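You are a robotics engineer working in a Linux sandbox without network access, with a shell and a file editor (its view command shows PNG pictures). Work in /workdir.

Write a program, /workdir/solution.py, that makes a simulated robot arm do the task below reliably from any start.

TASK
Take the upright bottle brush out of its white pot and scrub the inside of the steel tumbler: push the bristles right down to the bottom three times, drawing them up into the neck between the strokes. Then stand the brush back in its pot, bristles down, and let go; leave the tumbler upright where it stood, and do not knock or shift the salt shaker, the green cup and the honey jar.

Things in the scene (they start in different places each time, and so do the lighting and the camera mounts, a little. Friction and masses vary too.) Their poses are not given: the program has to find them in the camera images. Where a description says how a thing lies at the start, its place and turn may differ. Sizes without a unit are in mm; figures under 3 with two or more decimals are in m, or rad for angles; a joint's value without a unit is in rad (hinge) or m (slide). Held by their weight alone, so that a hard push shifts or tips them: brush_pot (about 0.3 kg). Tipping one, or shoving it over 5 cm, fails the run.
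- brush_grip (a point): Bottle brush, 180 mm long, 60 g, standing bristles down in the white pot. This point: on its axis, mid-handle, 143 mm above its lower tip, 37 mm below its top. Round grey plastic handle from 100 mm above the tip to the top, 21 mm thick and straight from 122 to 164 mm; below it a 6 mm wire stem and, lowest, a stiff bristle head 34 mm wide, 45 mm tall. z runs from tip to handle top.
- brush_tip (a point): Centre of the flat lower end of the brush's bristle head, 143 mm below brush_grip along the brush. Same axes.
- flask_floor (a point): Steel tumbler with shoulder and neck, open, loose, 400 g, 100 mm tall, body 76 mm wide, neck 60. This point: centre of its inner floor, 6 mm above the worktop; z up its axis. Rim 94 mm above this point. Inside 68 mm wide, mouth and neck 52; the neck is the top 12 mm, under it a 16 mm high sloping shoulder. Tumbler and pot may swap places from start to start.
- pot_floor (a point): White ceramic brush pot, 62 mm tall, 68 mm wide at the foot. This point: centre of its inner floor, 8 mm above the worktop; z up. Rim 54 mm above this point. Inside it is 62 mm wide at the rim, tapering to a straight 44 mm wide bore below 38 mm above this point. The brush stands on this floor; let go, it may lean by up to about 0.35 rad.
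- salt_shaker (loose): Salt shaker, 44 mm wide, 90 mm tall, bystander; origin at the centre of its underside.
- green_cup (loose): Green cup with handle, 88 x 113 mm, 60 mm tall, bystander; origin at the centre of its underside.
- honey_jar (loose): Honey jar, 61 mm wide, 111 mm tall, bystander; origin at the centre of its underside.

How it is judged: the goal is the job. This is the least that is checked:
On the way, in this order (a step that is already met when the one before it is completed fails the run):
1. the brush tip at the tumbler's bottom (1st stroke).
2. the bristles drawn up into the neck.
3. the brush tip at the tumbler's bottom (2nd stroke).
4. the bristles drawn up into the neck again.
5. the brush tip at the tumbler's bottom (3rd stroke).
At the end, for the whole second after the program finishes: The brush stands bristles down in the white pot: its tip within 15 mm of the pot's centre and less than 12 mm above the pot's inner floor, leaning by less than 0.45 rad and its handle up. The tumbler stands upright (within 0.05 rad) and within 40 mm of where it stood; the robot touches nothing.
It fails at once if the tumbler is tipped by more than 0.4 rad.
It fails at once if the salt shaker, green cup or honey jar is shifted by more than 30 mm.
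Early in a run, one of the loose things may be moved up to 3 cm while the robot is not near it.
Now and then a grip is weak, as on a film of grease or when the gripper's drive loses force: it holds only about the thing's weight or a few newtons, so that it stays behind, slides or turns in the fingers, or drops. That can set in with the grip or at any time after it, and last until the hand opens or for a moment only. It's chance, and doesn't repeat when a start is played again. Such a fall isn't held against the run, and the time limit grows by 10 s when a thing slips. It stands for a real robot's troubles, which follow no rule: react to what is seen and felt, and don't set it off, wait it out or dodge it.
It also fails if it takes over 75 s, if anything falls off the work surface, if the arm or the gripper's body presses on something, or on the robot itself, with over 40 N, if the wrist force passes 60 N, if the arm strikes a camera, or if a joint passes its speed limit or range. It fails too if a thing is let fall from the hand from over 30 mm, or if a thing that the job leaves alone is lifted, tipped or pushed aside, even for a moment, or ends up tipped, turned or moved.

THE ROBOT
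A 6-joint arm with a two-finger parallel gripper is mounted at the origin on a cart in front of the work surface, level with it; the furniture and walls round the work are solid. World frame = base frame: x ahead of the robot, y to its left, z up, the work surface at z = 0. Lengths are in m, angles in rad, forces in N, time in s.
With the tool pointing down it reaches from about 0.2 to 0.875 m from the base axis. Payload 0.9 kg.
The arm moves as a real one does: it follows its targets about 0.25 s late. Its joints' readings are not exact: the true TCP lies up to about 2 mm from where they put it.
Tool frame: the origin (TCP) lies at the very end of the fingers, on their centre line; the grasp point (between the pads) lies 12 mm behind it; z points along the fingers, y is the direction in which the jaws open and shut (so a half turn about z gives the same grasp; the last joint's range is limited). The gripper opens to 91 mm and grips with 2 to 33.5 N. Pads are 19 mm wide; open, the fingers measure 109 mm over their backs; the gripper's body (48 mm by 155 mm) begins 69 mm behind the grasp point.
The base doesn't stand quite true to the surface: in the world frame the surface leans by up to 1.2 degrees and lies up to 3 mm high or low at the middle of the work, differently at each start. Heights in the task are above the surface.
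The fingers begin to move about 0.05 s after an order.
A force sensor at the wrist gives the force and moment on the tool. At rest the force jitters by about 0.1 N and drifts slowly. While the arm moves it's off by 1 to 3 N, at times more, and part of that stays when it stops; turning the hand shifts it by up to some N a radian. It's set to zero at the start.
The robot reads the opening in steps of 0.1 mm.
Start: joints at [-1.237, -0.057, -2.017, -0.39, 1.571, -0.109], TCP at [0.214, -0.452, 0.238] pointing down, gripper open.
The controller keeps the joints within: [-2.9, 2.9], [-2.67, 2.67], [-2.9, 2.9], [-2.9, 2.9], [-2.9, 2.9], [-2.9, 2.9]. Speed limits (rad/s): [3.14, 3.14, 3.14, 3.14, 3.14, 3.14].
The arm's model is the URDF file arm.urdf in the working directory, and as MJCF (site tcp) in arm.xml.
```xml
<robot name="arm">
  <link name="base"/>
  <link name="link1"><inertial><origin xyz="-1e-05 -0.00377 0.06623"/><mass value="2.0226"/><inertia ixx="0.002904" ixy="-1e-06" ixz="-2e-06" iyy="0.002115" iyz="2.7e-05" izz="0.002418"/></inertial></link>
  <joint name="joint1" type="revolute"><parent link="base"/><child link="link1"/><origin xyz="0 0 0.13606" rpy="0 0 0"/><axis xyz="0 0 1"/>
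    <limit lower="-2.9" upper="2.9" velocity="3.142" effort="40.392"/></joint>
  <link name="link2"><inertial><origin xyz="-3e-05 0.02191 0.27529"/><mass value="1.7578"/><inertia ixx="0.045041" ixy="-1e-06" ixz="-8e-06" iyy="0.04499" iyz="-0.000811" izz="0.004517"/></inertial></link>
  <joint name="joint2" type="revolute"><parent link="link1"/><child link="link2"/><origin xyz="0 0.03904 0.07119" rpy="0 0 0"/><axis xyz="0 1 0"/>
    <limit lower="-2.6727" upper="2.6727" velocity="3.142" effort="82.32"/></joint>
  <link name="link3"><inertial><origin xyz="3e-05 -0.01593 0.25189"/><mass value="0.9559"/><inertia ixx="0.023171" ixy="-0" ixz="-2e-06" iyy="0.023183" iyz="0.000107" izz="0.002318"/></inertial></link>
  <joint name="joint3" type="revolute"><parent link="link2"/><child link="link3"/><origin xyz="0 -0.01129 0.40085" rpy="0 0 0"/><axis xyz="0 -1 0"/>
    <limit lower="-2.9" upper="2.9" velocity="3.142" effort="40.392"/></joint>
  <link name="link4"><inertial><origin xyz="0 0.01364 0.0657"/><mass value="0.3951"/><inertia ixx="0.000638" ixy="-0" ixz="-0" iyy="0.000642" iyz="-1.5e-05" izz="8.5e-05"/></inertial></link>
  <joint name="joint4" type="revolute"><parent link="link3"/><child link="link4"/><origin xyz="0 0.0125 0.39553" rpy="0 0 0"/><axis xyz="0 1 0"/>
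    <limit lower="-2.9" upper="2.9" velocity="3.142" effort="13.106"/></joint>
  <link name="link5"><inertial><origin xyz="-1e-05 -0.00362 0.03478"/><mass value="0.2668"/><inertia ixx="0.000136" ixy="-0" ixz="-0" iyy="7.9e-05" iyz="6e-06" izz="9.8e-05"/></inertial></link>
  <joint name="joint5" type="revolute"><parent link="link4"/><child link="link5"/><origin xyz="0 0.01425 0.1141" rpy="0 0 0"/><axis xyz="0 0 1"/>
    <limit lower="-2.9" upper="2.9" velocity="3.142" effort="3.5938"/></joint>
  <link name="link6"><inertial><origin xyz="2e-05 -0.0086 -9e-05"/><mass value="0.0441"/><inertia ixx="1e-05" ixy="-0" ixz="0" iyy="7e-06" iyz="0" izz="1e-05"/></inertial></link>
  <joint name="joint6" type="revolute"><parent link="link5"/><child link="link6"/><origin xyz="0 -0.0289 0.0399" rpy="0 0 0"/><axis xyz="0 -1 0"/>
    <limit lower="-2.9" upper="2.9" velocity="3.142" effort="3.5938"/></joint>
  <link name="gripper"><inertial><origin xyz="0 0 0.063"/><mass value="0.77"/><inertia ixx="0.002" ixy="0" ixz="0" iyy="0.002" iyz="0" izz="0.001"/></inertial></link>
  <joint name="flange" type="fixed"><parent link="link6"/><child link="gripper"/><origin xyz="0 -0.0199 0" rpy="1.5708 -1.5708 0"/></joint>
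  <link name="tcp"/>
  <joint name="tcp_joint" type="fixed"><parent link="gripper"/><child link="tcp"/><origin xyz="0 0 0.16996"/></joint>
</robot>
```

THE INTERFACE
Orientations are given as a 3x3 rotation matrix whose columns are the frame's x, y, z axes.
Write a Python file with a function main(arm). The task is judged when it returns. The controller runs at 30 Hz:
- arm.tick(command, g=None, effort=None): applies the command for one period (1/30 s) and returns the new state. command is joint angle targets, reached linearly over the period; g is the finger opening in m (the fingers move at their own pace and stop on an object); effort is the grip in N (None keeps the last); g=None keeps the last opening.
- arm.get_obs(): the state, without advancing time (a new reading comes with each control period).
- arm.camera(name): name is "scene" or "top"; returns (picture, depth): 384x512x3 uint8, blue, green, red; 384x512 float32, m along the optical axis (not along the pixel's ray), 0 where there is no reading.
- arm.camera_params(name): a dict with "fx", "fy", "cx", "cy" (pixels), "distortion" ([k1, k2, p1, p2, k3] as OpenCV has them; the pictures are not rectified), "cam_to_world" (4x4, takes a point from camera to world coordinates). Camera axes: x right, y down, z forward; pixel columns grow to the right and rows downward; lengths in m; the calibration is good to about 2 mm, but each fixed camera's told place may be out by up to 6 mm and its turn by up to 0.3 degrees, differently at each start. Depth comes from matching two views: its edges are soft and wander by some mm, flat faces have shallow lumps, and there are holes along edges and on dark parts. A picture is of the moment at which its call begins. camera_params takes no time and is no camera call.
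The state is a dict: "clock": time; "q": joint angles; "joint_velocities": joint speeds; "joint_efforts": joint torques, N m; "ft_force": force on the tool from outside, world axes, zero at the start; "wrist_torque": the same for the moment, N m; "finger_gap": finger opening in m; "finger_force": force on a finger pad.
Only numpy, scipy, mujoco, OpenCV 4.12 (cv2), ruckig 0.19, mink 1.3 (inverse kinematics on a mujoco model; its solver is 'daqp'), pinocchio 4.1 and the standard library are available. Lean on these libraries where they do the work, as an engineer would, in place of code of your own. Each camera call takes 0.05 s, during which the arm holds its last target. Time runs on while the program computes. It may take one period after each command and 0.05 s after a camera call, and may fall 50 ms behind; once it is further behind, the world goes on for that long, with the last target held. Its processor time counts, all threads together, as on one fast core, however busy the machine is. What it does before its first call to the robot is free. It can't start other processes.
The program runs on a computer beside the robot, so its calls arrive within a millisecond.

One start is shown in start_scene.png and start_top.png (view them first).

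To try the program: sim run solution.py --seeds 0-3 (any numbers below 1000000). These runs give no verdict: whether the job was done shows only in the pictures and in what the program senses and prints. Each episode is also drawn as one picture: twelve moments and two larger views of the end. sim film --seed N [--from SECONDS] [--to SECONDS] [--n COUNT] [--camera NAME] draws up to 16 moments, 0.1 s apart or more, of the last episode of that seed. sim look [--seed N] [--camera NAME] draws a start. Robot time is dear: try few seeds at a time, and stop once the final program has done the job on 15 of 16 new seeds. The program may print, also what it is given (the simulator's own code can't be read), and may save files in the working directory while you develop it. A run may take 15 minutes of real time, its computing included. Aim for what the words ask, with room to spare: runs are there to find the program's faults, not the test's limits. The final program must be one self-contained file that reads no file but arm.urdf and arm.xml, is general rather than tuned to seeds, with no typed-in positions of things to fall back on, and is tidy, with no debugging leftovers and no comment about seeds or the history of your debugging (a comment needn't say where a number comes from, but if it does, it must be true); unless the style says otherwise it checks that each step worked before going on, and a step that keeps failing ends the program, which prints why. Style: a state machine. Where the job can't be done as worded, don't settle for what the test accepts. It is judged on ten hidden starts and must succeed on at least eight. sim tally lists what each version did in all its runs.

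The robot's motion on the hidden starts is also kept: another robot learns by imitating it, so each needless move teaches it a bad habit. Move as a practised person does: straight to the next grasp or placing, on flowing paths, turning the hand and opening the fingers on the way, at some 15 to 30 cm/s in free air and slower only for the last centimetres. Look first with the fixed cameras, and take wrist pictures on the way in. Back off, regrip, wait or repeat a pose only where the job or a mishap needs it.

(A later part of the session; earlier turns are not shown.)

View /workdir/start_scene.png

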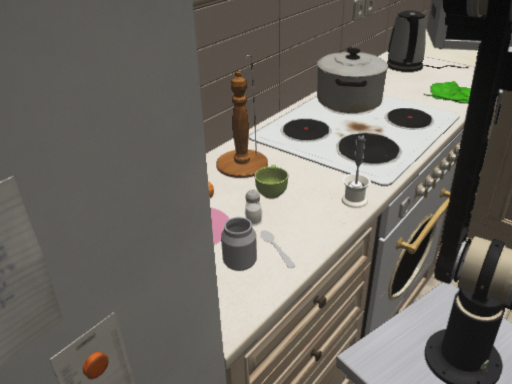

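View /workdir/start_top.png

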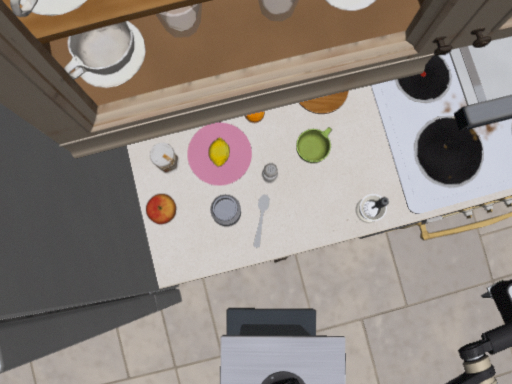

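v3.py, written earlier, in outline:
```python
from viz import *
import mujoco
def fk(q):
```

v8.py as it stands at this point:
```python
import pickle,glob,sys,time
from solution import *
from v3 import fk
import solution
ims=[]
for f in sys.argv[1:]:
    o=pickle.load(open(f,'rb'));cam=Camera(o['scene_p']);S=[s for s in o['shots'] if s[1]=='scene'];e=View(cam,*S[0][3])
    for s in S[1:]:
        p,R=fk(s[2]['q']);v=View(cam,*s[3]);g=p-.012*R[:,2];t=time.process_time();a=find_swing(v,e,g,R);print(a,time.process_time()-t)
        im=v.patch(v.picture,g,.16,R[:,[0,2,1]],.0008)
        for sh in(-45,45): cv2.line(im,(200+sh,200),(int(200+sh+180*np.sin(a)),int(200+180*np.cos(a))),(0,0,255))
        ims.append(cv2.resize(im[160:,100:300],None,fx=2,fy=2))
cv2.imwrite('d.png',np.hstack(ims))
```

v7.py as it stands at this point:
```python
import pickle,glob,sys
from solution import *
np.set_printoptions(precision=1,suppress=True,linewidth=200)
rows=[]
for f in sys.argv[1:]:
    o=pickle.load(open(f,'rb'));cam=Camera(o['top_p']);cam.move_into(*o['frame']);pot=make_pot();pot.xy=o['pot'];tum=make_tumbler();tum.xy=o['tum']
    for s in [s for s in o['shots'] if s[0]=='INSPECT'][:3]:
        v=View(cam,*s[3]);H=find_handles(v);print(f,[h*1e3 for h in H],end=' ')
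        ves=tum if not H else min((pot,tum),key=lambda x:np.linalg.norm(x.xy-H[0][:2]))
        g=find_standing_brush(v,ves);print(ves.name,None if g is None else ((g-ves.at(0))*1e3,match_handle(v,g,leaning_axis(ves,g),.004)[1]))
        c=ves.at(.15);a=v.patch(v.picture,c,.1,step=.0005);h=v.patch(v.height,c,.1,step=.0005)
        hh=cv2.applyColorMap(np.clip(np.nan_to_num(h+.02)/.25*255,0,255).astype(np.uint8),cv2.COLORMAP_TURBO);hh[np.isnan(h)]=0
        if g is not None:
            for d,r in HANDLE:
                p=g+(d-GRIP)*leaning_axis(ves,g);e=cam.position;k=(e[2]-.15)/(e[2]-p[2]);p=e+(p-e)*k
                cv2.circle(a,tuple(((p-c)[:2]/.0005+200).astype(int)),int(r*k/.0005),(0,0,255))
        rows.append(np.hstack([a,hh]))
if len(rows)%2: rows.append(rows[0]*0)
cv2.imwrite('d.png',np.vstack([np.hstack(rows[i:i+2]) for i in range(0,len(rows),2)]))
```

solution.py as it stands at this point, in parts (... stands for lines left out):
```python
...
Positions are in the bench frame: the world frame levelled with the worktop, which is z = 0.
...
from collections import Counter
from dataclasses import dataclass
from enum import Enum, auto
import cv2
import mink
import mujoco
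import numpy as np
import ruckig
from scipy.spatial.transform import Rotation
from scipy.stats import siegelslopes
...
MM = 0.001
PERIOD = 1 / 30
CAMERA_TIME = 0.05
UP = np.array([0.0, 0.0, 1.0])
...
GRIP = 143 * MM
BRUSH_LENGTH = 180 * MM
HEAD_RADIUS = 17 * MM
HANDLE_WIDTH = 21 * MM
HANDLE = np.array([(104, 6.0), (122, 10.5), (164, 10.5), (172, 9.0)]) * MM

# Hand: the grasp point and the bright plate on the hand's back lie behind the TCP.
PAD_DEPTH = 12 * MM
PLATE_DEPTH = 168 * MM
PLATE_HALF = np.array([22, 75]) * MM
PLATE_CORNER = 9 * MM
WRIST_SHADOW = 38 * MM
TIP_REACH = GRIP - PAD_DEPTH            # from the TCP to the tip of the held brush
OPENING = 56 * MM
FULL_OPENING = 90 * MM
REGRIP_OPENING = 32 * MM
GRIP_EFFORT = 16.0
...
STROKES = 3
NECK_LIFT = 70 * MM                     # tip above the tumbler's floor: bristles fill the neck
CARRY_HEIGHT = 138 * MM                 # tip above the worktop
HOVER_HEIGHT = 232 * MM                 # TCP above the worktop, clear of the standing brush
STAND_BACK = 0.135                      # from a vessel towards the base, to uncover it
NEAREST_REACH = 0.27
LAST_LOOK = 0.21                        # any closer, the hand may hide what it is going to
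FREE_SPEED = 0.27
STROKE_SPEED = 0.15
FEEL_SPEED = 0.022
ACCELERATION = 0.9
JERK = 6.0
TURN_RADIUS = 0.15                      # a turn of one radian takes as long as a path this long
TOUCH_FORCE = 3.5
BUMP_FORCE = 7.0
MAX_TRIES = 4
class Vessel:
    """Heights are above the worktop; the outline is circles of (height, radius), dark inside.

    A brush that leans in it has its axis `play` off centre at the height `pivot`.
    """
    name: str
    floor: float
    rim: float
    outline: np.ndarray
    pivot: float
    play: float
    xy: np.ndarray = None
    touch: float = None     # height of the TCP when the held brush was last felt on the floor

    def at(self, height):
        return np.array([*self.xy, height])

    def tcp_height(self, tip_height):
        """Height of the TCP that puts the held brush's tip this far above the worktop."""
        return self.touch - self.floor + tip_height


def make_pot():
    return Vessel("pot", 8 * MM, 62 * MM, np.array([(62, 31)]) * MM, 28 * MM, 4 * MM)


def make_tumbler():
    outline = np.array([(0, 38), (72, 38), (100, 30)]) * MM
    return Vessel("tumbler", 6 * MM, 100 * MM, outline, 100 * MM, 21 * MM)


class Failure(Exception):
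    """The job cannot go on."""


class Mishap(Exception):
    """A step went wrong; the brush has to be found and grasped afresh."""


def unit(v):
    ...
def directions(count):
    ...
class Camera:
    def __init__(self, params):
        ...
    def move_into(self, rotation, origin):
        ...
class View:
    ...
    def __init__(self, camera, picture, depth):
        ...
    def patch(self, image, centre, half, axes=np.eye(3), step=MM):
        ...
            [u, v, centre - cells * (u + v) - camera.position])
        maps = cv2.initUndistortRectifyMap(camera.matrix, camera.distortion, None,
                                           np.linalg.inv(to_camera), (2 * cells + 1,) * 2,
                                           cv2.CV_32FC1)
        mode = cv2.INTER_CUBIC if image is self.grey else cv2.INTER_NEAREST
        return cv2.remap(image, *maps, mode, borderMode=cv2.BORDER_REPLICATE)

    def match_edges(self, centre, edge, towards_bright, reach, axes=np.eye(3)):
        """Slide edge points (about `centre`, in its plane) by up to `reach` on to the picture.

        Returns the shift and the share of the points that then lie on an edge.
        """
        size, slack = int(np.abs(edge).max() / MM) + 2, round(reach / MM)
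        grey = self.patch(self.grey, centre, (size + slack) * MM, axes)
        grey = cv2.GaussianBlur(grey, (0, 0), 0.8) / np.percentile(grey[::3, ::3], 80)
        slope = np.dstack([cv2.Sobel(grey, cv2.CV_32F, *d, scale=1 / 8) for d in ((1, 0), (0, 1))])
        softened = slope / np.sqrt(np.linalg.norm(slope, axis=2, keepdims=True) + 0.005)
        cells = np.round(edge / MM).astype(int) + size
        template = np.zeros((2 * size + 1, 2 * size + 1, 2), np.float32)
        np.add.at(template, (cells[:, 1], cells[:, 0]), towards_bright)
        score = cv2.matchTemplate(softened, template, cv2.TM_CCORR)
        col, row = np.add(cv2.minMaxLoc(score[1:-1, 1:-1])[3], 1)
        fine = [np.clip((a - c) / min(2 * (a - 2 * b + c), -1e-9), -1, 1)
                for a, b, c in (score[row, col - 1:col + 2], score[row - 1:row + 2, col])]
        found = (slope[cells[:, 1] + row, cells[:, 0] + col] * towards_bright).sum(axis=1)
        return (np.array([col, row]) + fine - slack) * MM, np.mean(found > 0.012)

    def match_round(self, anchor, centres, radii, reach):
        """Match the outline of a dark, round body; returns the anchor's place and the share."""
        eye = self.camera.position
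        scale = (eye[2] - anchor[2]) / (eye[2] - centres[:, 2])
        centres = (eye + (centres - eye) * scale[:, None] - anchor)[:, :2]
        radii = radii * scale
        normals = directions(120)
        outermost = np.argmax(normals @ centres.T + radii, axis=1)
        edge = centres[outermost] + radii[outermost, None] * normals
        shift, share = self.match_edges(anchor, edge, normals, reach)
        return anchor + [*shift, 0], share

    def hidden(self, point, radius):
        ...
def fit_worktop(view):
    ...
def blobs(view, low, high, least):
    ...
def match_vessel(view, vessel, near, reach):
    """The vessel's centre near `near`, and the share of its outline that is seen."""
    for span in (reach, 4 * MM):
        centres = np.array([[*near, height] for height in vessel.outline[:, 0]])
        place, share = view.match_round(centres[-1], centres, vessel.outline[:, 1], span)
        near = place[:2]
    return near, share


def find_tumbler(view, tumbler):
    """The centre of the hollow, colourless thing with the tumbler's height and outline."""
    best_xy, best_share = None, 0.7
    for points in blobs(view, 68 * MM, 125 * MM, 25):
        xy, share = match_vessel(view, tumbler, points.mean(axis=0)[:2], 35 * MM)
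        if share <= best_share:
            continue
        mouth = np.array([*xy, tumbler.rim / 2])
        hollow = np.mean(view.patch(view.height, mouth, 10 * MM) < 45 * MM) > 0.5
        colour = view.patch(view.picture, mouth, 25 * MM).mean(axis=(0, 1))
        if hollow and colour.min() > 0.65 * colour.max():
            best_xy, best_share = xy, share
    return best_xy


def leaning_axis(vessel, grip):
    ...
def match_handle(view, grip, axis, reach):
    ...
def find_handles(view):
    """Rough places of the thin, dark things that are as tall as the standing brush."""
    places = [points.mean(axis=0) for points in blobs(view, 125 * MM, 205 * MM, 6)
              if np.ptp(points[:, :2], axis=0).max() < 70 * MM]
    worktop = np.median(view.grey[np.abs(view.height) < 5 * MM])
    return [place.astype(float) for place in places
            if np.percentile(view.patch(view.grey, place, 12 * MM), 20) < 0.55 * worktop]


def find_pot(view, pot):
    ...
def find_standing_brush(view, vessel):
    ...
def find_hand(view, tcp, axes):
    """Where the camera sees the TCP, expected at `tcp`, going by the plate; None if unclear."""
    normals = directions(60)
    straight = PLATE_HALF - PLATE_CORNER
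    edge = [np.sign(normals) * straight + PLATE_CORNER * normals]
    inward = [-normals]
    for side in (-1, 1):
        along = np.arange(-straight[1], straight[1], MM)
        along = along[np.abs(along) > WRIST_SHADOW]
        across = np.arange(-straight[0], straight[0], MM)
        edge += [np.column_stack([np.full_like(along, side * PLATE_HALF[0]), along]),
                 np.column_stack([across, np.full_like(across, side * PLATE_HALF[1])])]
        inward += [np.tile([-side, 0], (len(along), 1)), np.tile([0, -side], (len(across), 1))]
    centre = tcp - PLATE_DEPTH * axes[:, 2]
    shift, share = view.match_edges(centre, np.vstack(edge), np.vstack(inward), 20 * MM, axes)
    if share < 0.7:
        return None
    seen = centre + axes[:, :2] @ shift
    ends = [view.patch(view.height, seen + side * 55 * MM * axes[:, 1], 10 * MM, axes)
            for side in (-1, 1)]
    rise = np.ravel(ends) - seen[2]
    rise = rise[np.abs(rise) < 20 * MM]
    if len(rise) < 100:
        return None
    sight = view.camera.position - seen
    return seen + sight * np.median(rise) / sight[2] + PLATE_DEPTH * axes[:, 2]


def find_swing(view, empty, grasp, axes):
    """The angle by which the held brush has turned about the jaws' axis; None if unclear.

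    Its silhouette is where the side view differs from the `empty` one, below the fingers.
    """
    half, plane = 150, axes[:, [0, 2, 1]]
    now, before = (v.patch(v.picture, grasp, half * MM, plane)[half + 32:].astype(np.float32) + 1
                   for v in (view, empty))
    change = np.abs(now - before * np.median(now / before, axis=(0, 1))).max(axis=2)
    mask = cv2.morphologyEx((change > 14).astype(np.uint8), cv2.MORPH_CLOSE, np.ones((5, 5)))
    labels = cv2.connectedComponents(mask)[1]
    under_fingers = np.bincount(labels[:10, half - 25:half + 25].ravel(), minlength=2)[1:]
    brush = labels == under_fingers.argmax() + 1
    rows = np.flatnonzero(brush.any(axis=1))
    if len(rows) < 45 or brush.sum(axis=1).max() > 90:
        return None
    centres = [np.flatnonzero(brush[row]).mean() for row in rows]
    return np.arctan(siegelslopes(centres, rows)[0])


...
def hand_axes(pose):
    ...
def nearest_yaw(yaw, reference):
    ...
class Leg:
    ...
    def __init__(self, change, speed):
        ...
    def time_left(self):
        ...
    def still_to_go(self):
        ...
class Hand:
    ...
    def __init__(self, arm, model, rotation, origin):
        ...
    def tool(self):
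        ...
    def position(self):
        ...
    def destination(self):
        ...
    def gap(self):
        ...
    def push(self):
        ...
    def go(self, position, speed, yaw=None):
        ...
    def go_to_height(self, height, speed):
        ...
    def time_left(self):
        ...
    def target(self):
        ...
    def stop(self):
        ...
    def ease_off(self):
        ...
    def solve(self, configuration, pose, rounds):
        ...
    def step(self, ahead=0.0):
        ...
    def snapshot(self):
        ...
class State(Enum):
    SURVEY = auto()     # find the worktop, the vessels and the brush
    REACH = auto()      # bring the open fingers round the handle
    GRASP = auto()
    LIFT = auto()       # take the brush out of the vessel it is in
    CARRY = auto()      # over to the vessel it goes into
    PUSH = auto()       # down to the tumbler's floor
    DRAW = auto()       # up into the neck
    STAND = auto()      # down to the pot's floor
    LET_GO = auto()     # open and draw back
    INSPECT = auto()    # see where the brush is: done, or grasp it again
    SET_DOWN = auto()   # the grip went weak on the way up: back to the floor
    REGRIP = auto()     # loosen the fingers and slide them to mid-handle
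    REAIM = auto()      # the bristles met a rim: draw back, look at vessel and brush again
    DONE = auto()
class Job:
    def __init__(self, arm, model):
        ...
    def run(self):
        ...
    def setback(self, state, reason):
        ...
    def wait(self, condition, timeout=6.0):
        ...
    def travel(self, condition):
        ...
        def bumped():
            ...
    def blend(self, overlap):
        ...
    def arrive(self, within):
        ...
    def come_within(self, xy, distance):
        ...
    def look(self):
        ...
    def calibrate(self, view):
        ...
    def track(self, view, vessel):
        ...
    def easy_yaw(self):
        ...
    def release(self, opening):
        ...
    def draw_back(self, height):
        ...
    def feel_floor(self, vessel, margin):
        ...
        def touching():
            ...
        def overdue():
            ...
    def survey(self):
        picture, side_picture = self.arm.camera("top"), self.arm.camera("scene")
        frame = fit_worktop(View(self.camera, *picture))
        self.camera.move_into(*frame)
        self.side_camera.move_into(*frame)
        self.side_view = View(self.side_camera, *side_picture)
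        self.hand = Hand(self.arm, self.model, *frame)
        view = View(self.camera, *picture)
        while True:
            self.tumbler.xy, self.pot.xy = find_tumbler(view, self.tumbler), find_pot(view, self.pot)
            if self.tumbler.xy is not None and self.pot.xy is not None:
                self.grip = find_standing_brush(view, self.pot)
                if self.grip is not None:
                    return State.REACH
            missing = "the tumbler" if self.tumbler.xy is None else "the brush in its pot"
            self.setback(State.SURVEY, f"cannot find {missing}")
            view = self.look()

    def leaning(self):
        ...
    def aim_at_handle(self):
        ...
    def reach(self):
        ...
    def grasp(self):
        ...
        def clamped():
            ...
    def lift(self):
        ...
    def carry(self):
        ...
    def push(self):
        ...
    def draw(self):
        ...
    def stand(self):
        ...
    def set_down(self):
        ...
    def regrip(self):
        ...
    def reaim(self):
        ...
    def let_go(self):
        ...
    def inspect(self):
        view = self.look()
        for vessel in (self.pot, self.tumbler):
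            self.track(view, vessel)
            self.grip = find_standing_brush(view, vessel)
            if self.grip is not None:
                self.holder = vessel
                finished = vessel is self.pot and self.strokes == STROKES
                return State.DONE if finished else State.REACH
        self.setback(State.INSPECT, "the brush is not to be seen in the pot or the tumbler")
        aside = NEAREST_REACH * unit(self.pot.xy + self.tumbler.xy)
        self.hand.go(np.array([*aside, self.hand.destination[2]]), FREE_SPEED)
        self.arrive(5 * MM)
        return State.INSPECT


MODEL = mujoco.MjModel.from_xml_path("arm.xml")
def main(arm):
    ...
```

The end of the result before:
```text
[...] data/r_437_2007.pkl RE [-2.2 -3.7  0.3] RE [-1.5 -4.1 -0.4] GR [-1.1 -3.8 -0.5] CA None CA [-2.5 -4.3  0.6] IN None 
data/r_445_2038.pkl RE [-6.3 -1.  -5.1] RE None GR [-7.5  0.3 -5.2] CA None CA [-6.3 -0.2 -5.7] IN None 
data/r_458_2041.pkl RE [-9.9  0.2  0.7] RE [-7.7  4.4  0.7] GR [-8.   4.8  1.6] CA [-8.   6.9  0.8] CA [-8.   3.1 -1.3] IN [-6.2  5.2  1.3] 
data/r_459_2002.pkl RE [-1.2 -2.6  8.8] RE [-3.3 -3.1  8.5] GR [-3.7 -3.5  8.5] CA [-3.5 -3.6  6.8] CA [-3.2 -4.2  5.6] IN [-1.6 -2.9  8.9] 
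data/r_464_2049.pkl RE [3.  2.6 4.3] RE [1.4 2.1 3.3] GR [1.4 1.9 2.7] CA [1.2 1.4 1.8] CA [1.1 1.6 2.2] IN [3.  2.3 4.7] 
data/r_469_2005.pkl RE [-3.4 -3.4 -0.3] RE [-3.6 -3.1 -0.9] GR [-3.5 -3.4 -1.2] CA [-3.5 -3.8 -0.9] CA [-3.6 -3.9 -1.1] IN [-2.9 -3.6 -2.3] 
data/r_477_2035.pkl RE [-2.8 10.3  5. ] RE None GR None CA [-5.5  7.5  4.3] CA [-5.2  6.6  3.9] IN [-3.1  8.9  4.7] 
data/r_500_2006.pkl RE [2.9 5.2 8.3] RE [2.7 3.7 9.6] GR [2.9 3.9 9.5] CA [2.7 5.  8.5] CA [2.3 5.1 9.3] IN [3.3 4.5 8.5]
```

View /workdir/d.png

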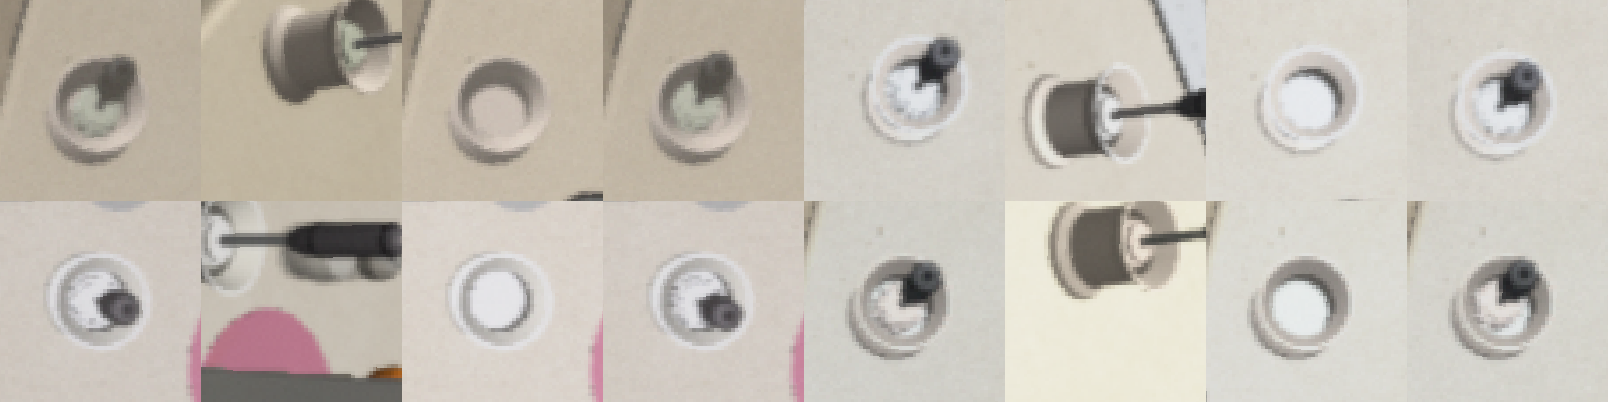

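```bash
cd /workdir; cat > bp.py <<'E'
import pickle,glob,sys
from solution import *
import solution
from v3 import fk
np.set_printoptions(precision=1,suppress=True,linewidth=200)
D=[]
for f in sorted(glob.glob('data/c_*'))+sorted(glob.glob('data/r_*')):
    o=pickle.load(open(f,'rb'));cam=Camera(o['top_p'])
    first=o['top'][0] if 'top' in o else o['shots'][0][3]
    cam.move_into(*fit_worktop(View(cam,*first)));v=View(cam,*first)
    g=[h for h in find_handles(v) if abs(h[1])<.3][0];g[2]=.151
    for r in(.012,.005): g,sh=match_handle(v,g,UP,r)
    D.append((f,'full',v,g[:2]))
    if 'shots' in o and not any(k in f for k in('1789','1855','2035','1512','1677','1676')):
        D.append((f,'empty',View(cam,*[s for s in o['shots'] if s[0]=='CARRY' and s[1]=='top'][-1][3]),g[:2]))
    if '2035' in f: D.append((f,'empty*',View(cam,*[s for s in o['shots'] if s[0]=='CARRY'][-1][3]),o['pot']))
D=[d for d in D if not d[2].hidden(np.r_[d[3],.062],.035)]
pickle.dump([(f,k,v.camera.__dict__|{'rays':None},v.grey,v.height,g) for f,k,v,g in D],open('data/bench.pkl','wb'))
print(len(D))
# mean appearance per height
orig=View.match_edges
def me(self,c,e,t,reach,axes=np.eye(3)):
    r=orig(self,c,e,t,reach,axes)
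    if reach==.02: print('%.2f'%r[1],end=' ')
    return r
View.match_edges=me
for f in glob.glob('data/r_*_20??.pkl'):
    o=pickle.load(open(f,'rb'));cam=Camera(o['top_p'])
    for s in [s for s in o['shots'] if s[1]=='top'][1:7]: find_hand(View(cam,*s[3]),*fk(s[2]['q']))
    print(f)
o=pickle.load(open('data/r_445_2038.pkl','rb'));cam=Camera(o['top_p']);A=[]
for s in [s for s in o['shots'] if s[1]=='top'][1:5]:
    p,R=fk(s[2]['q']);v=View(cam,*s[3]);A.append(v.patch(v.picture,p-.168*R[:,2],.1,R,.0005))
cv2.imwrite('d.png',np.hstack(A))
E
python3 bp.py
cat > bp2.py <<'E'
import pickle
from solution import *
np.set_printoptions(precision=1,suppress=True,linewidth=200)
B=[]
for f,k,c,gr,h,g in pickle.load(open('data/bench.pkl','rb')):
    cam=Camera.__new__(Camera);cam.__dict__=c;v=View.__new__(View);v.camera=cam;v.grey=gr;v.height=h;B.append((f,k,v,g))
def fit(v,near,eps,pw,rings,reach=36,dw=0):
    c=np.r_[near,.062];size=50
    grey=v.patch(v.grey,c,(size+reach)*MM);grey=cv2.GaussianBlur(grey,(0,0),.8)/np.percentile(grey,80)
    s=np.dstack([cv2.Sobel(grey,cv2.CV_32F,*d,scale=1/8) for d in((1,0),(0,1))]);s=s/(np.linalg.norm(s,axis=2,keepdims=True)+eps)**pw
    T=np.zeros((101,101,2),np.float32);n=directions(120);eye=v.camera.position
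    for z,r,w in rings:
        k=(eye[2]-.062)/(eye[2]-z*MM);e=(eye+(np.r_[near,z*MM]-eye)*k-c)[:2]+r*MM*k*n
        ce=np.round(e/MM).astype(int)+50;np.add.at(T,(ce[:,1],ce[:,0]),n*w)
    sc=cv2.matchTemplate(s.astype(np.float32),T,cv2.TM_CCORR);loc=cv2.minMaxLoc(sc)[3];m=sc.max();s2=sc.copy();cv2.circle(s2,loc,5,-1e3,-1)
    return near+(np.array(loc)-reach)*MM,s2.max()/m
for eps,pw,rings in((.005,.5,[(62,31,1)]),(.005,1,[(62,31,1)]),(.01,1,[(62,31,1)]),(.003,1,[(62,31,1)]),(.005,1,[(62,30,1)]),(.005,1,[(62,29.5,1),(62,31,1)]),(.003,1,[(62,30,1)])):
    E=[];Rt=[]
    for f,k,v,g in B:
        xy,r=fit(v,g+[.004,-.003],eps,pw,rings);E.append((xy-g)*1e3);Rt.append(r)
    E=np.array(E);n=np.linalg.norm(E,axis=1);i=np.argsort(Rt)[-4:]
    print(eps,pw,rings,'mean',np.median(E,0),'worst',np.sort(n)[-4:],'ratio',[(B[j][0][7:-4],B[j][1],round(float(Rt[j]),2)) for j in i])
E
python3 bp2.py
```

View /workdir/d.png

```text
54
0.75 0.86 0.91 0.57 0.78 0.37 data/r_437_2007.pkl
0.74 0.59 0.77 0.60 0.78 0.33 data/r_445_2038.pkl
0.85 0.67 0.67 0.85 0.84 0.78 data/r_477_2035.pkl
0.85 0.87 0.86 0.88 0.84 0.73 data/r_464_2049.pkl
0.87 0.95 0.95 0.94 0.92 0.89 data/r_500_2006.pkl
0.86 0.83 0.87 0.89 0.88 0.81 data/r_459_2002.pkl
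0.91 0.87 0.87 0.90 0.89 0.93 data/r_469_2005.pkl
0.74 0.85 0.87 0.86 0.85 0.78 data/r_458_2041.pkl
0.005 0.5 [(62, 31, 1)] mean [-1.  0.] worst [ 1.4  2.2  8.9 15.6] ratio [('459_2002', 'empty', 0.87), ('1799216574532_1017', 'full', 0.88), ('516_1411', 'full', 0.88), ('477_2035', 'full', 0.96)]
0.005 1 [(62, 31, 1)] mean [-1.  0.] worst [1.4 2.8 3.2 7.8] ratio [('466_1341', 'empty', 0.89), ('477_2035', 'empty*', 0.94), ('1799216574532_1017', 'full', 0.94), ('516_1411', 'full', 0.94)]
0.01 1 [(62, 31, 1)] mean [-1.  0.] worst [1.4 2.8 3.2 7.2] ratio [('477_2035', 'full', 0.91), ('1799216574532_1017', 'full', 0.92), ('516_1411', 'full', 0.92), ('477_2035', 'empty*', 1.0)]
0.003 1 [(62, 31, 1)] mean [-1.  0.] worst [1.4 3.2 3.2 7.8] ratio [('477_2035', 'empty*', 0.9), ('466_1341', 'empty', 0.91), ('1799216574532_1017', 'full', 0.95), ('516_1411', 'full', 0.95)]
0.005 1 [(62, 30, 1)] mean [-1.  0.] worst [2.2 3.2 3.6 7.2] ratio [('440_1407', 'empty', 0.82), ('1799216574532_1017', 'full', 0.82), ('516_1411', 'full', 0.82), ('466_1341', 'empty', 0.86)]
0.005 1 [(62, 29.5, 1), (62, 31, 1)] mean [-1.  0.] worst [2.2 2.8 3.2 7.2] ratio [('440_1407', 'empty', 0.81), ('1799216574532_1017', 'full', 0.83), ('516_1411', 'full', 0.83), ('466_1341', 'empty', 0.86)]
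0.003 1 [(62, 30, 1)] mean [-1.  0.] worst [2.2 3.2 4.2 7.2] ratio [('440_1407', 'empty', 0.83), ('1799216574532_1017', 'full', 0.84), ('516_1411', 'full', 0.84), ('466_1341', 'empty', 0.87)]
```

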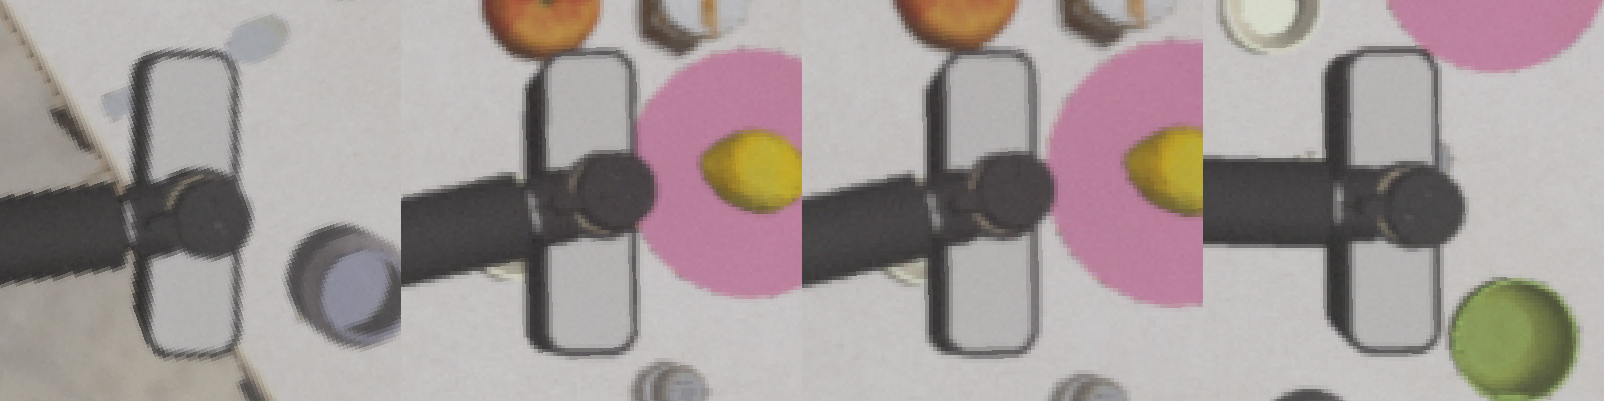

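```bash
cd /workdir; cat > bp3.py <<'E'
exec(open('bp2.py').read().split('def fit')[0])
def fit(v,near,eps,rings,reach=36):
    c=np.r_[near,.062];size=55
    grey=v.patch(v.grey,c,(size+reach)*MM);grey=cv2.GaussianBlur(grey,(0,0),.8)/np.percentile(grey,80)
    gx,gy=[cv2.Sobel(grey,cv2.CV_32F,*d,scale=1/8) for d in((1,0),(0,1))];m=np.hypot(gx,gy);z=(gx+1j*gy)/(m+eps);z2=z*z
    s=np.dstack([z.real,z.imag,z2.real,z2.imag]).astype(np.float32)
    T=np.zeros((111,111,4),np.float32);n=directions(120);eye=v.camera.position;n2=np.column_stack([n[:,0]**2-n[:,1]**2,2*n[:,0]*n[:,1]])
    for z,r,w,w2 in rings:
        k=(eye[2]-.062)/(eye[2]-z*MM);e=(eye+(np.r_[near,z*MM]-eye)*k-c)[:2]+r*MM*k*n
        ce=np.round(e/MM).astype(int)+size;np.add.at(T,(ce[:,1],ce[:,0]),np.hstack([n*w,n2*w2]))
    sc=cv2.matchTemplate(s,T,cv2.TM_CCORR);loc=cv2.minMaxLoc(sc)[3];m=sc.max();s2=sc.copy();cv2.circle(s2,loc,5,-1e3,-1)
    return near+(np.array(loc)-reach)*MM,s2.max()/m
for eps,rings in((.005,[(62,30,1,0)]),(.005,[(62,30,1,0),(46,22,0,1)]),(.005,[(62,30,1,0),(46,22,0,1),(62,34,0,1)]),(.003,[(62,30,1,0),(62,28,1,0),(46,22,0,1)]),(.003,[(62,30,1,0),(62,28,1,0)]),(.003,[(62,31,1,0),(62,29,1,0),(62,27,1,0)])):
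    E=[];Rt=[]
    for f,k,v,g in B:
        xy,r=fit(v,g+[.004,-.003],eps,rings);E.append((xy-g)*1e3);Rt.append(r)
    E=np.array(E);n=np.linalg.norm(E,axis=1);i=np.argsort(Rt)[-4:]
    print(eps,rings,'mean',np.median(E,0),'\n  worst',[(B[j][0][7:-4],B[j][1],E[j]) for j in np.argsort(n)[-3:]],'\n  ratio',[(B[j][0][7:-4],B[j][1],round(float(Rt[j]),2)) for j in i])
E
python3 bp3.py
cat > bp4.py <<'E'
import pickle,glob,solution
from solution import *
from v3 import fk
np.set_printoptions(precision=2,suppress=True,linewidth=200)
V=[]
for f in glob.glob('data/r_*_20??.pkl'):
    o=pickle.load(open(f,'rb'));cam=Camera(o['top_p'])
    V+=[(View(cam,*s[3]),*fk(s[2]['q'])) for s in [s for s in o['shots'] if s[1]=='top'][1:7]]
orig=View.match_edges;S=[]
def me(self,*a):
    r=orig(self,*a);S.append(r[1]);return r
View.match_edges=me
for hx,hy,c in((22,75,9),(21,74,9),(21,75,9),(20,73,9),(21,74,11),(21,74,7)):
    solution.PLATE_HALF=np.array([hx,hy])*MM;solution.PLATE_CORNER=c*MM;S.clear()
    R=np.array([(lambda h:np.full(3,np.nan) if h is None else h-p)(find_hand(v,p,A)) for v,p,A in V]).reshape(-1,6,3)*1e3
    print(hx,hy,c,np.mean(S).round(2),np.sort(S)[:4],np.nanmean(np.nanstd(R,1),0))
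E
python3 bp4.py
```

```text
0.005 [(62, 30, 1, 0)] mean [-1.  0.] 
  worst [('459_2002', 'full', array([-1., -3.])), ('459_2002', 'empty', array([-3., -2.])), ('477_2035', 'empty*', array([ 6., -4.]))] 
  ratio [('440_1407', 'empty', 0.82), ('1799216574532_1017', 'full', 0.82), ('516_1411', 'full', 0.82), ('466_1341', 'empty', 0.86)]
0.005 [(62, 30, 1, 0), (46, 22, 0, 1)] mean [-1.  0.] 
  worst [('440_1407', 'full', array([-3.,  2.])), ('456_1855', 'full', array([-3.,  2.])), ('477_2035', 'empty*', array([ 5., -5.]))] 
  ratio [('440_1407', 'full', 0.8), ('456_1855', 'full', 0.8), ('405_1786', 'empty', 0.81), ('437_2007', 'empty', 0.84)]
0.005 [(62, 30, 1, 0), (46, 22, 0, 1), (62, 34, 0, 1)] mean [-1.  0.] 
  worst [('1799216590974_1050', 'full', array([-3., -2.])), ('467_1505', 'full', array([-3., -2.])), ('477_2035', 'empty*', array([ 6., -5.]))] 
  ratio [('458_2041', 'full', 0.84), ('447_1507', 'empty', 0.85), ('477_2035', 'full', 0.88), ('500_2006', 'empty', 0.96)]
0.003 [(62, 30, 1, 0), (62, 28, 1, 0), (46, 22, 0, 1)] mean [-1.  0.] 
  worst [('1799216575921_1016', 'full', array([-2.,  2.])), ('432_1858', 'empty', array([-3.,  0.])), ('477_2035', 'empty*', array([ 5., -4.]))] 
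  ratio [('1799216607216_1085', 'full', 0.72), ('458_2041', 'empty', 0.75), ('459_2002', 'empty', 0.8), ('437_2007', 'full', 0.81)]
0.003 [(62, 30, 1, 0), (62, 28, 1, 0)] mean [-1.  0.] 
  worst [('459_2002', 'empty', array([-3., -3.])), ('459_2002', 'full', array([-2., -4.])), ('477_2035', 'empty*', array([ 5., -4.]))] 
  ratio [('432_1677', 'full', 0.74), ('407_1789', 'full', 0.74), ('432_1858', 'full', 0.74), ('437_2007', 'full', 0.87)]
0.003 [(62, 31, 1, 0), (62, 29, 1, 0), (62, 27, 1, 0)] mean [-2.  0.] 
  worst [('459_2002', 'full', array([-2., -3.])), ('459_2002', 'empty', array([-3., -2.])), ('477_2035', 'empty*', array([ 6., -4.]))] 
  ratio [('460_1410', 'full', 0.67), ('1799216544622_983', 'full', 0.68), ('466_1341', 'full', 0.68), ('464_2049', 'full', 0.68)]
22 75 9 0.81 [0.33 0.37 0.57 0.59] [0.72 0.76 0.69]
21 74 9 0.97 [0.86 0.88 0.93 0.94] [0.51 0.52 0.78]
21 75 9 0.9 [0.64 0.73 0.77 0.78] [0.53 0.78 0.79]
20 73 9 0.99 [0.88 0.89 0.93 0.96] [0.47 0.51 0.78]
21 74 11 0.99 [0.87 0.88 0.94 0.96] [0.5  0.5  0.78]
21 74 7 0.93 [0.81 0.85 0.85 0.86] [0.54 0.53 0.78]
```

```bash
cd /workdir; cp solution.py old.py; python3 - <<'E'
s=open('solution.py').read()
def rep(a,b):
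    global s
    assert s.count(a)==1,a
    s=s.replace(a,b)
rep('PLATE_HALF = np.array([22, 75]) * MM\nPLATE_CORNER = 9 * MM','PLATE_HALF = np.array([21, 74]) * MM\nPLATE_CORNER = 11 * MM')
rep('''        Returns the shift and the share of the points that then lie on an edge.
''','''        Returns the shift and the quality of the match, which is 1 at best.
''')
rep('''        softened = slope / np.sqrt(np.linalg.norm(slope, axis=2, keepdims=True) + 0.005)
''','''        slope /= cv2.magnitude(slope[..., 0], slope[..., 1])[..., None] + faint
''')
rep('def match_edges(self, centre, edge, towards_bright, reach, axes=np.eye(3)):','def match_edges(self, centre, edge, towards_bright, reach, faint, axes=np.eye(3)):')
rep('''        Returns the shift and the quality''','''        Brightness slopes well above `faint` (a share of the bright parts, per mm) count alike.
        Returns the shift and the quality''')
rep('cv2.matchTemplate(softened, template, cv2.TM_CCORR)','cv2.matchTemplate(slope, template, cv2.TM_CCORR) / len(edge)')
rep('''        found = (slope[cells[:, 1] + row, cells[:, 0] + col] * towards_bright).sum(axis=1)
        return (np.array([col, row]) + fine - slack) * MM, np.mean(found > 0.012)
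''','''        return (np.array([col, row]) + fine - slack) * MM, score[row, col]
''')
rep('''    def match_round(self, anchor, centres, radii, reach):
        """Match the outline of a dark, round body; returns the anchor's place and the share."""''','''    def match_round(self, anchor, centres, radii, reach, shaded=False):
        """Match the outline of a dark, round body; returns the anchor's place and the quality.

        A `shaded` body has no sharp edge, but darkens inwards over its outer few millimetres.
        """''')
rep('''        shift, share = self.match_edges(anchor, edge, normals, reach)
        return anchor + [*shift, 0], share
''','''        if shaded:
            edge = np.vstack([edge - inset * MM * normals for inset in (0, 2, 4)])
            normals = np.tile(normals, (3, 1))
        shift, quality = self.match_edges(anchor, edge, normals, reach, SHADE if shaded else EDGE)
        return anchor + [*shift, 0], quality
''')
rep('''# Motion.
''','''# Vision: typical brightness slopes, as shares of the background per mm.
EDGE = 0.03
SHADE = 0.003

# Motion.
''')
rep('''    outline: np.ndarray
''','''    outline: np.ndarray
    shaded: bool
    doubt: float            # how far off the camera may place it
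''')
a=s.index('def make_pot');b=s.index('class Failure')
s=s[:a]+'''def make_pot():
    return Vessel("pot", floor=8 * MM, rim=62 * MM, outline=np.array([(62, 31)]) * MM,
                  shaded=True, doubt=6 * MM, pivot=28 * MM, play=4 * MM)


def make_tumbler():
    return Vessel("tumbler", floor=6 * MM, rim=100 * MM,
                  outline=np.array([(0, 38), (72, 38), (100, 30)]) * MM,
                  shaded=False, doubt=1.5 * MM, pivot=100 * MM, play=21 * MM)


'''+s[b:]
rep('place, share = view.match_round(centres[-1], centres, vessel.outline[:, 1], span)','place, quality = view.match_round(centres[-1], centres, vessel.outline[:, 1], span,\n                                          vessel.shaded)')
rep("and the share of its outline that is seen.","and the quality of the match.")
rep('np.vstack(inward), 20 * MM, axes)','np.vstack(inward), 20 * MM,\n                                      EDGE, axes)')
s=s.replace('best_share','best_quality').replace(', share =',', quality =').replace('if share ','if quality ').replace('near, share','near, quality').replace('xy, share','xy, quality')
rep('best_xy, best_quality = None, 0.7','best_xy, best_quality = None, 0.45')
rep('best_xy, best_quality = None, 0.4\n','best_xy, best_quality = None, 0.25\n')
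rep('if quality > 0.5:','if quality > 0.3:')
rep('if quality < 0.7:','if quality < 0.4:')
rep('''        if quality > 0.7:
            vessel.xy = xy''','''        if quality > 0.35 and np.linalg.norm(xy - vessel.xy) > vessel.doubt:
            vessel.xy = xy''')
rep('< 0.55 * worktop','< 0.65 * worktop')
rep('''                if self.grip is not None:
                    return State.REACH
''','''                if self.grip is not None:
                    if not self.leaning():      # the handle is far the sharper in the picture
                        self.pot.xy = self.grip[:2].copy()
                    return State.REACH
''')
rep('''    rows = np.flatnonzero(brush.any(axis=1))
    if len(rows) < 45 or brush.sum(axis=1).max() > 90:''','''    rows = np.flatnonzero(brush.any(axis=1))
    if len(rows) < 30 or brush.sum(axis=1).max() > 90:''')
rep('plane)[half + 32:].astype(np.float32) + 1\n                   for','plane)[half + 32:].astype(float) + 1\n                   for')
rep('half, plane = 150, axes','half, plane = 86, axes')
rep("Its silhouette is where the side view differs from the `empty` one, below the fingers.","Below the fingers, its handle and stem are where the side view differs from the `empty` one.")
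open('solution.py','w').write(s)
E
python3 v8.py data/r_456_1855.pkl data/r_432_1858.pkl
cat > bp5.py <<'E'
import pickle,glob,old
from solution import *
from v3 import fk
np.set_printoptions(precision=2,suppress=True,linewidth=220)
Q={k:[] for k in('tum','pot','handle','plate','potempty','false_tum','false_pot','dt','dp','dh','dpe')};sd=[]
orig=View.match_edges;S=[]
def me(self,*a):
    r=orig(self,*a);S.append(r[1]);return r
View.match_edges=me
for f in sorted(glob.glob('data/c_*'))+sorted(glob.glob('data/r_*')):
    o=pickle.load(open(f,'rb'));cam=Camera(o['top_p'])
    first=o['top'][0] if 'top' in o else o['shots'][0][3]
    if 'shots' in o:
        r=[]
        for s in [s for s in o['shots'] if s[1]=='top'][2:7]:
            p,R=fk(s[2]['q']);h=find_hand(View(cam,*s[3]),p,R);Q['plate'].append(S[-1])
            if h is not None:r.append(h-p)
        sd.append(np.std(r,0)*1e3)
    cam.move_into(*fit_worktop(View(cam,*first)));v=View(cam,*first);ov=old.View(cam,*first)
    t,p=make_tumbler(),make_pot();t.xy=find_tumbler(v,t);p.xy=find_pot(v,p);g=find_standing_brush(v,p);Q['handle'].append(S[-1])
    Q['tum'].append(match_vessel(v,t,t.xy,.004)[1]);Q['pot'].append(match_vessel(v,p,p.xy,.004)[1])
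    Q['dt'].append(np.linalg.norm(t.xy-old.find_tumbler(ov,old.make_tumbler()))*1e3);Q['dp'].append(np.linalg.norm(g[:2]-p.xy)*1e3)
    g0=old.match_handle(ov,g,UP,.004)[0];Q['dh'].append(np.linalg.norm(g0-g)*1e3)
    for b in blobs(v,.068,.125,25):
        xy,q=match_vessel(v,t,b.mean(0)[:2],.035)
        if np.linalg.norm(xy-t.xy)>.01: Q['false_tum'].append(q)
    Q['false_pot'].append(match_vessel(v,p,(p.xy+t.xy)/2-[.04,0],.02)[1])
    if 'shots' in o and not any(k in f for k in('1789','1855','2035','1512','1677','1676')):
        v=View(cam,*[s for s in o['shots'] if s[0]=='CARRY' and s[1]=='top'][-1][3])
        if not v.hidden(p.at(.062),.035):
            xy,q=match_vessel(v,p,g[:2],.036);Q['potempty'].append(q);Q['dpe'].append(np.linalg.norm(xy-g[:2])*1e3)
for k,q in Q.items(): q=np.sort(q);print(k,len(q),q[:4],np.median(q).round(2),q[-4:])
print(np.mean(sd,0))
E
python3 bp5.py; python3 v7.py data/r_515_1782.pkl data/r_405_1786.pkl data/r_467_1505.pkl
```

View /workdir/d.png

```text
-0.13136166770958577 0.009221343000000104
-0.029848529980169975 0.004929911999999703
-0.09966865249116204 0.00471812199999988
-0.16514867741462683 0.0044720220000002975
tum 36 [0.7  0.7  0.72 0.72] 0.74 [0.77 0.77 0.78 0.78]
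pot 36 [0.65 0.65 0.65 0.67] 0.76 [0.81 0.82 0.82 0.82]
handle 36 [0.66 0.67 0.73 0.73] 0.75 [0.79 0.79 0.79 0.8 ]
plate 118 [0.57 0.61 0.63 0.63] 0.8 [0.84 0.84 0.84 0.85]
potempty 17 [0.67 0.68 0.7  0.71] 0.73 [0.77 0.77 0.79 0.81]
false_tum 151 [0.12 0.13 0.13 0.13] 0.21 [0.48 0.48 0.48 0.49]
false_pot 36 [0.08 0.11 0.11 0.13] 0.2 [0.25 0.25 0.25 0.29]
dt 36 [0.09 0.09 0.1  0.1 ] 0.29 [0.4  0.47 0.54 0.55]
dp 36 [0.65 0.65 0.9  1.31] 2.3 [2.74 2.74 2.84 3.4 ]
dh 36 [0.02 0.02 0.02 0.05] 0.18 [0.29 0.39 0.39 0.49]
dpe 17 [0.72 1.21 1.41 1.77] 2.23 [2.65 2.69 2.73 3.58]
[0.3  0.38 0.71]
data/r_515_1782.pkl [array([533.1, -53. , 149.9])] pot (array([ 20.8,  49.2, 146.5]), np.float32(0.7343444))
data/r_515_1782.pkl [array([461.8, 177.3, 149.5]), array([125.6, 569.3, 172.8])] tumbler (array([ 34.8,   8.6, 147.6]), np.float32(0.7081632))
data/r_515_1782.pkl [array([ 515.4, -107.5,  157.8])] pot (array([  1.9,  -4.8, 151.1]), np.float32(0.7539904))
data/r_405_1786.pkl [array([379.2, 170.1, 164.5])] pot (array([-29.7,   6.2, 151.4]), np.float32(0.78239083))
data/r_405_1786.pkl [array([ 421.6, -131.3,  157.9])] tumbler (array([-31. ,  23. , 145.6]), np.float32(0.62936157))
data/r_405_1786.pkl [array([407.4, 157.6, 162. ])] pot (array([  1.2,  -5.3, 151.2]), np.float32(0.72609586))
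data/r_467_1505.pkl [array([466.3, 167.7, 168.3])] pot (array([  1.6,  -1.6, 151. ]), np.float32(0.7242086))
data/r_467_1505.pkl [array([ 481.5, -126.9,  157.1])] tumbler (array([ -1.9,  -0.2, 149. ]), np.float32(0.58106524))
data/r_467_1505.pkl [array([467.4, 167.3, 161.2])] pot (array([  2. ,  -0.7, 151. ]), np.float32(0.74202037))
```

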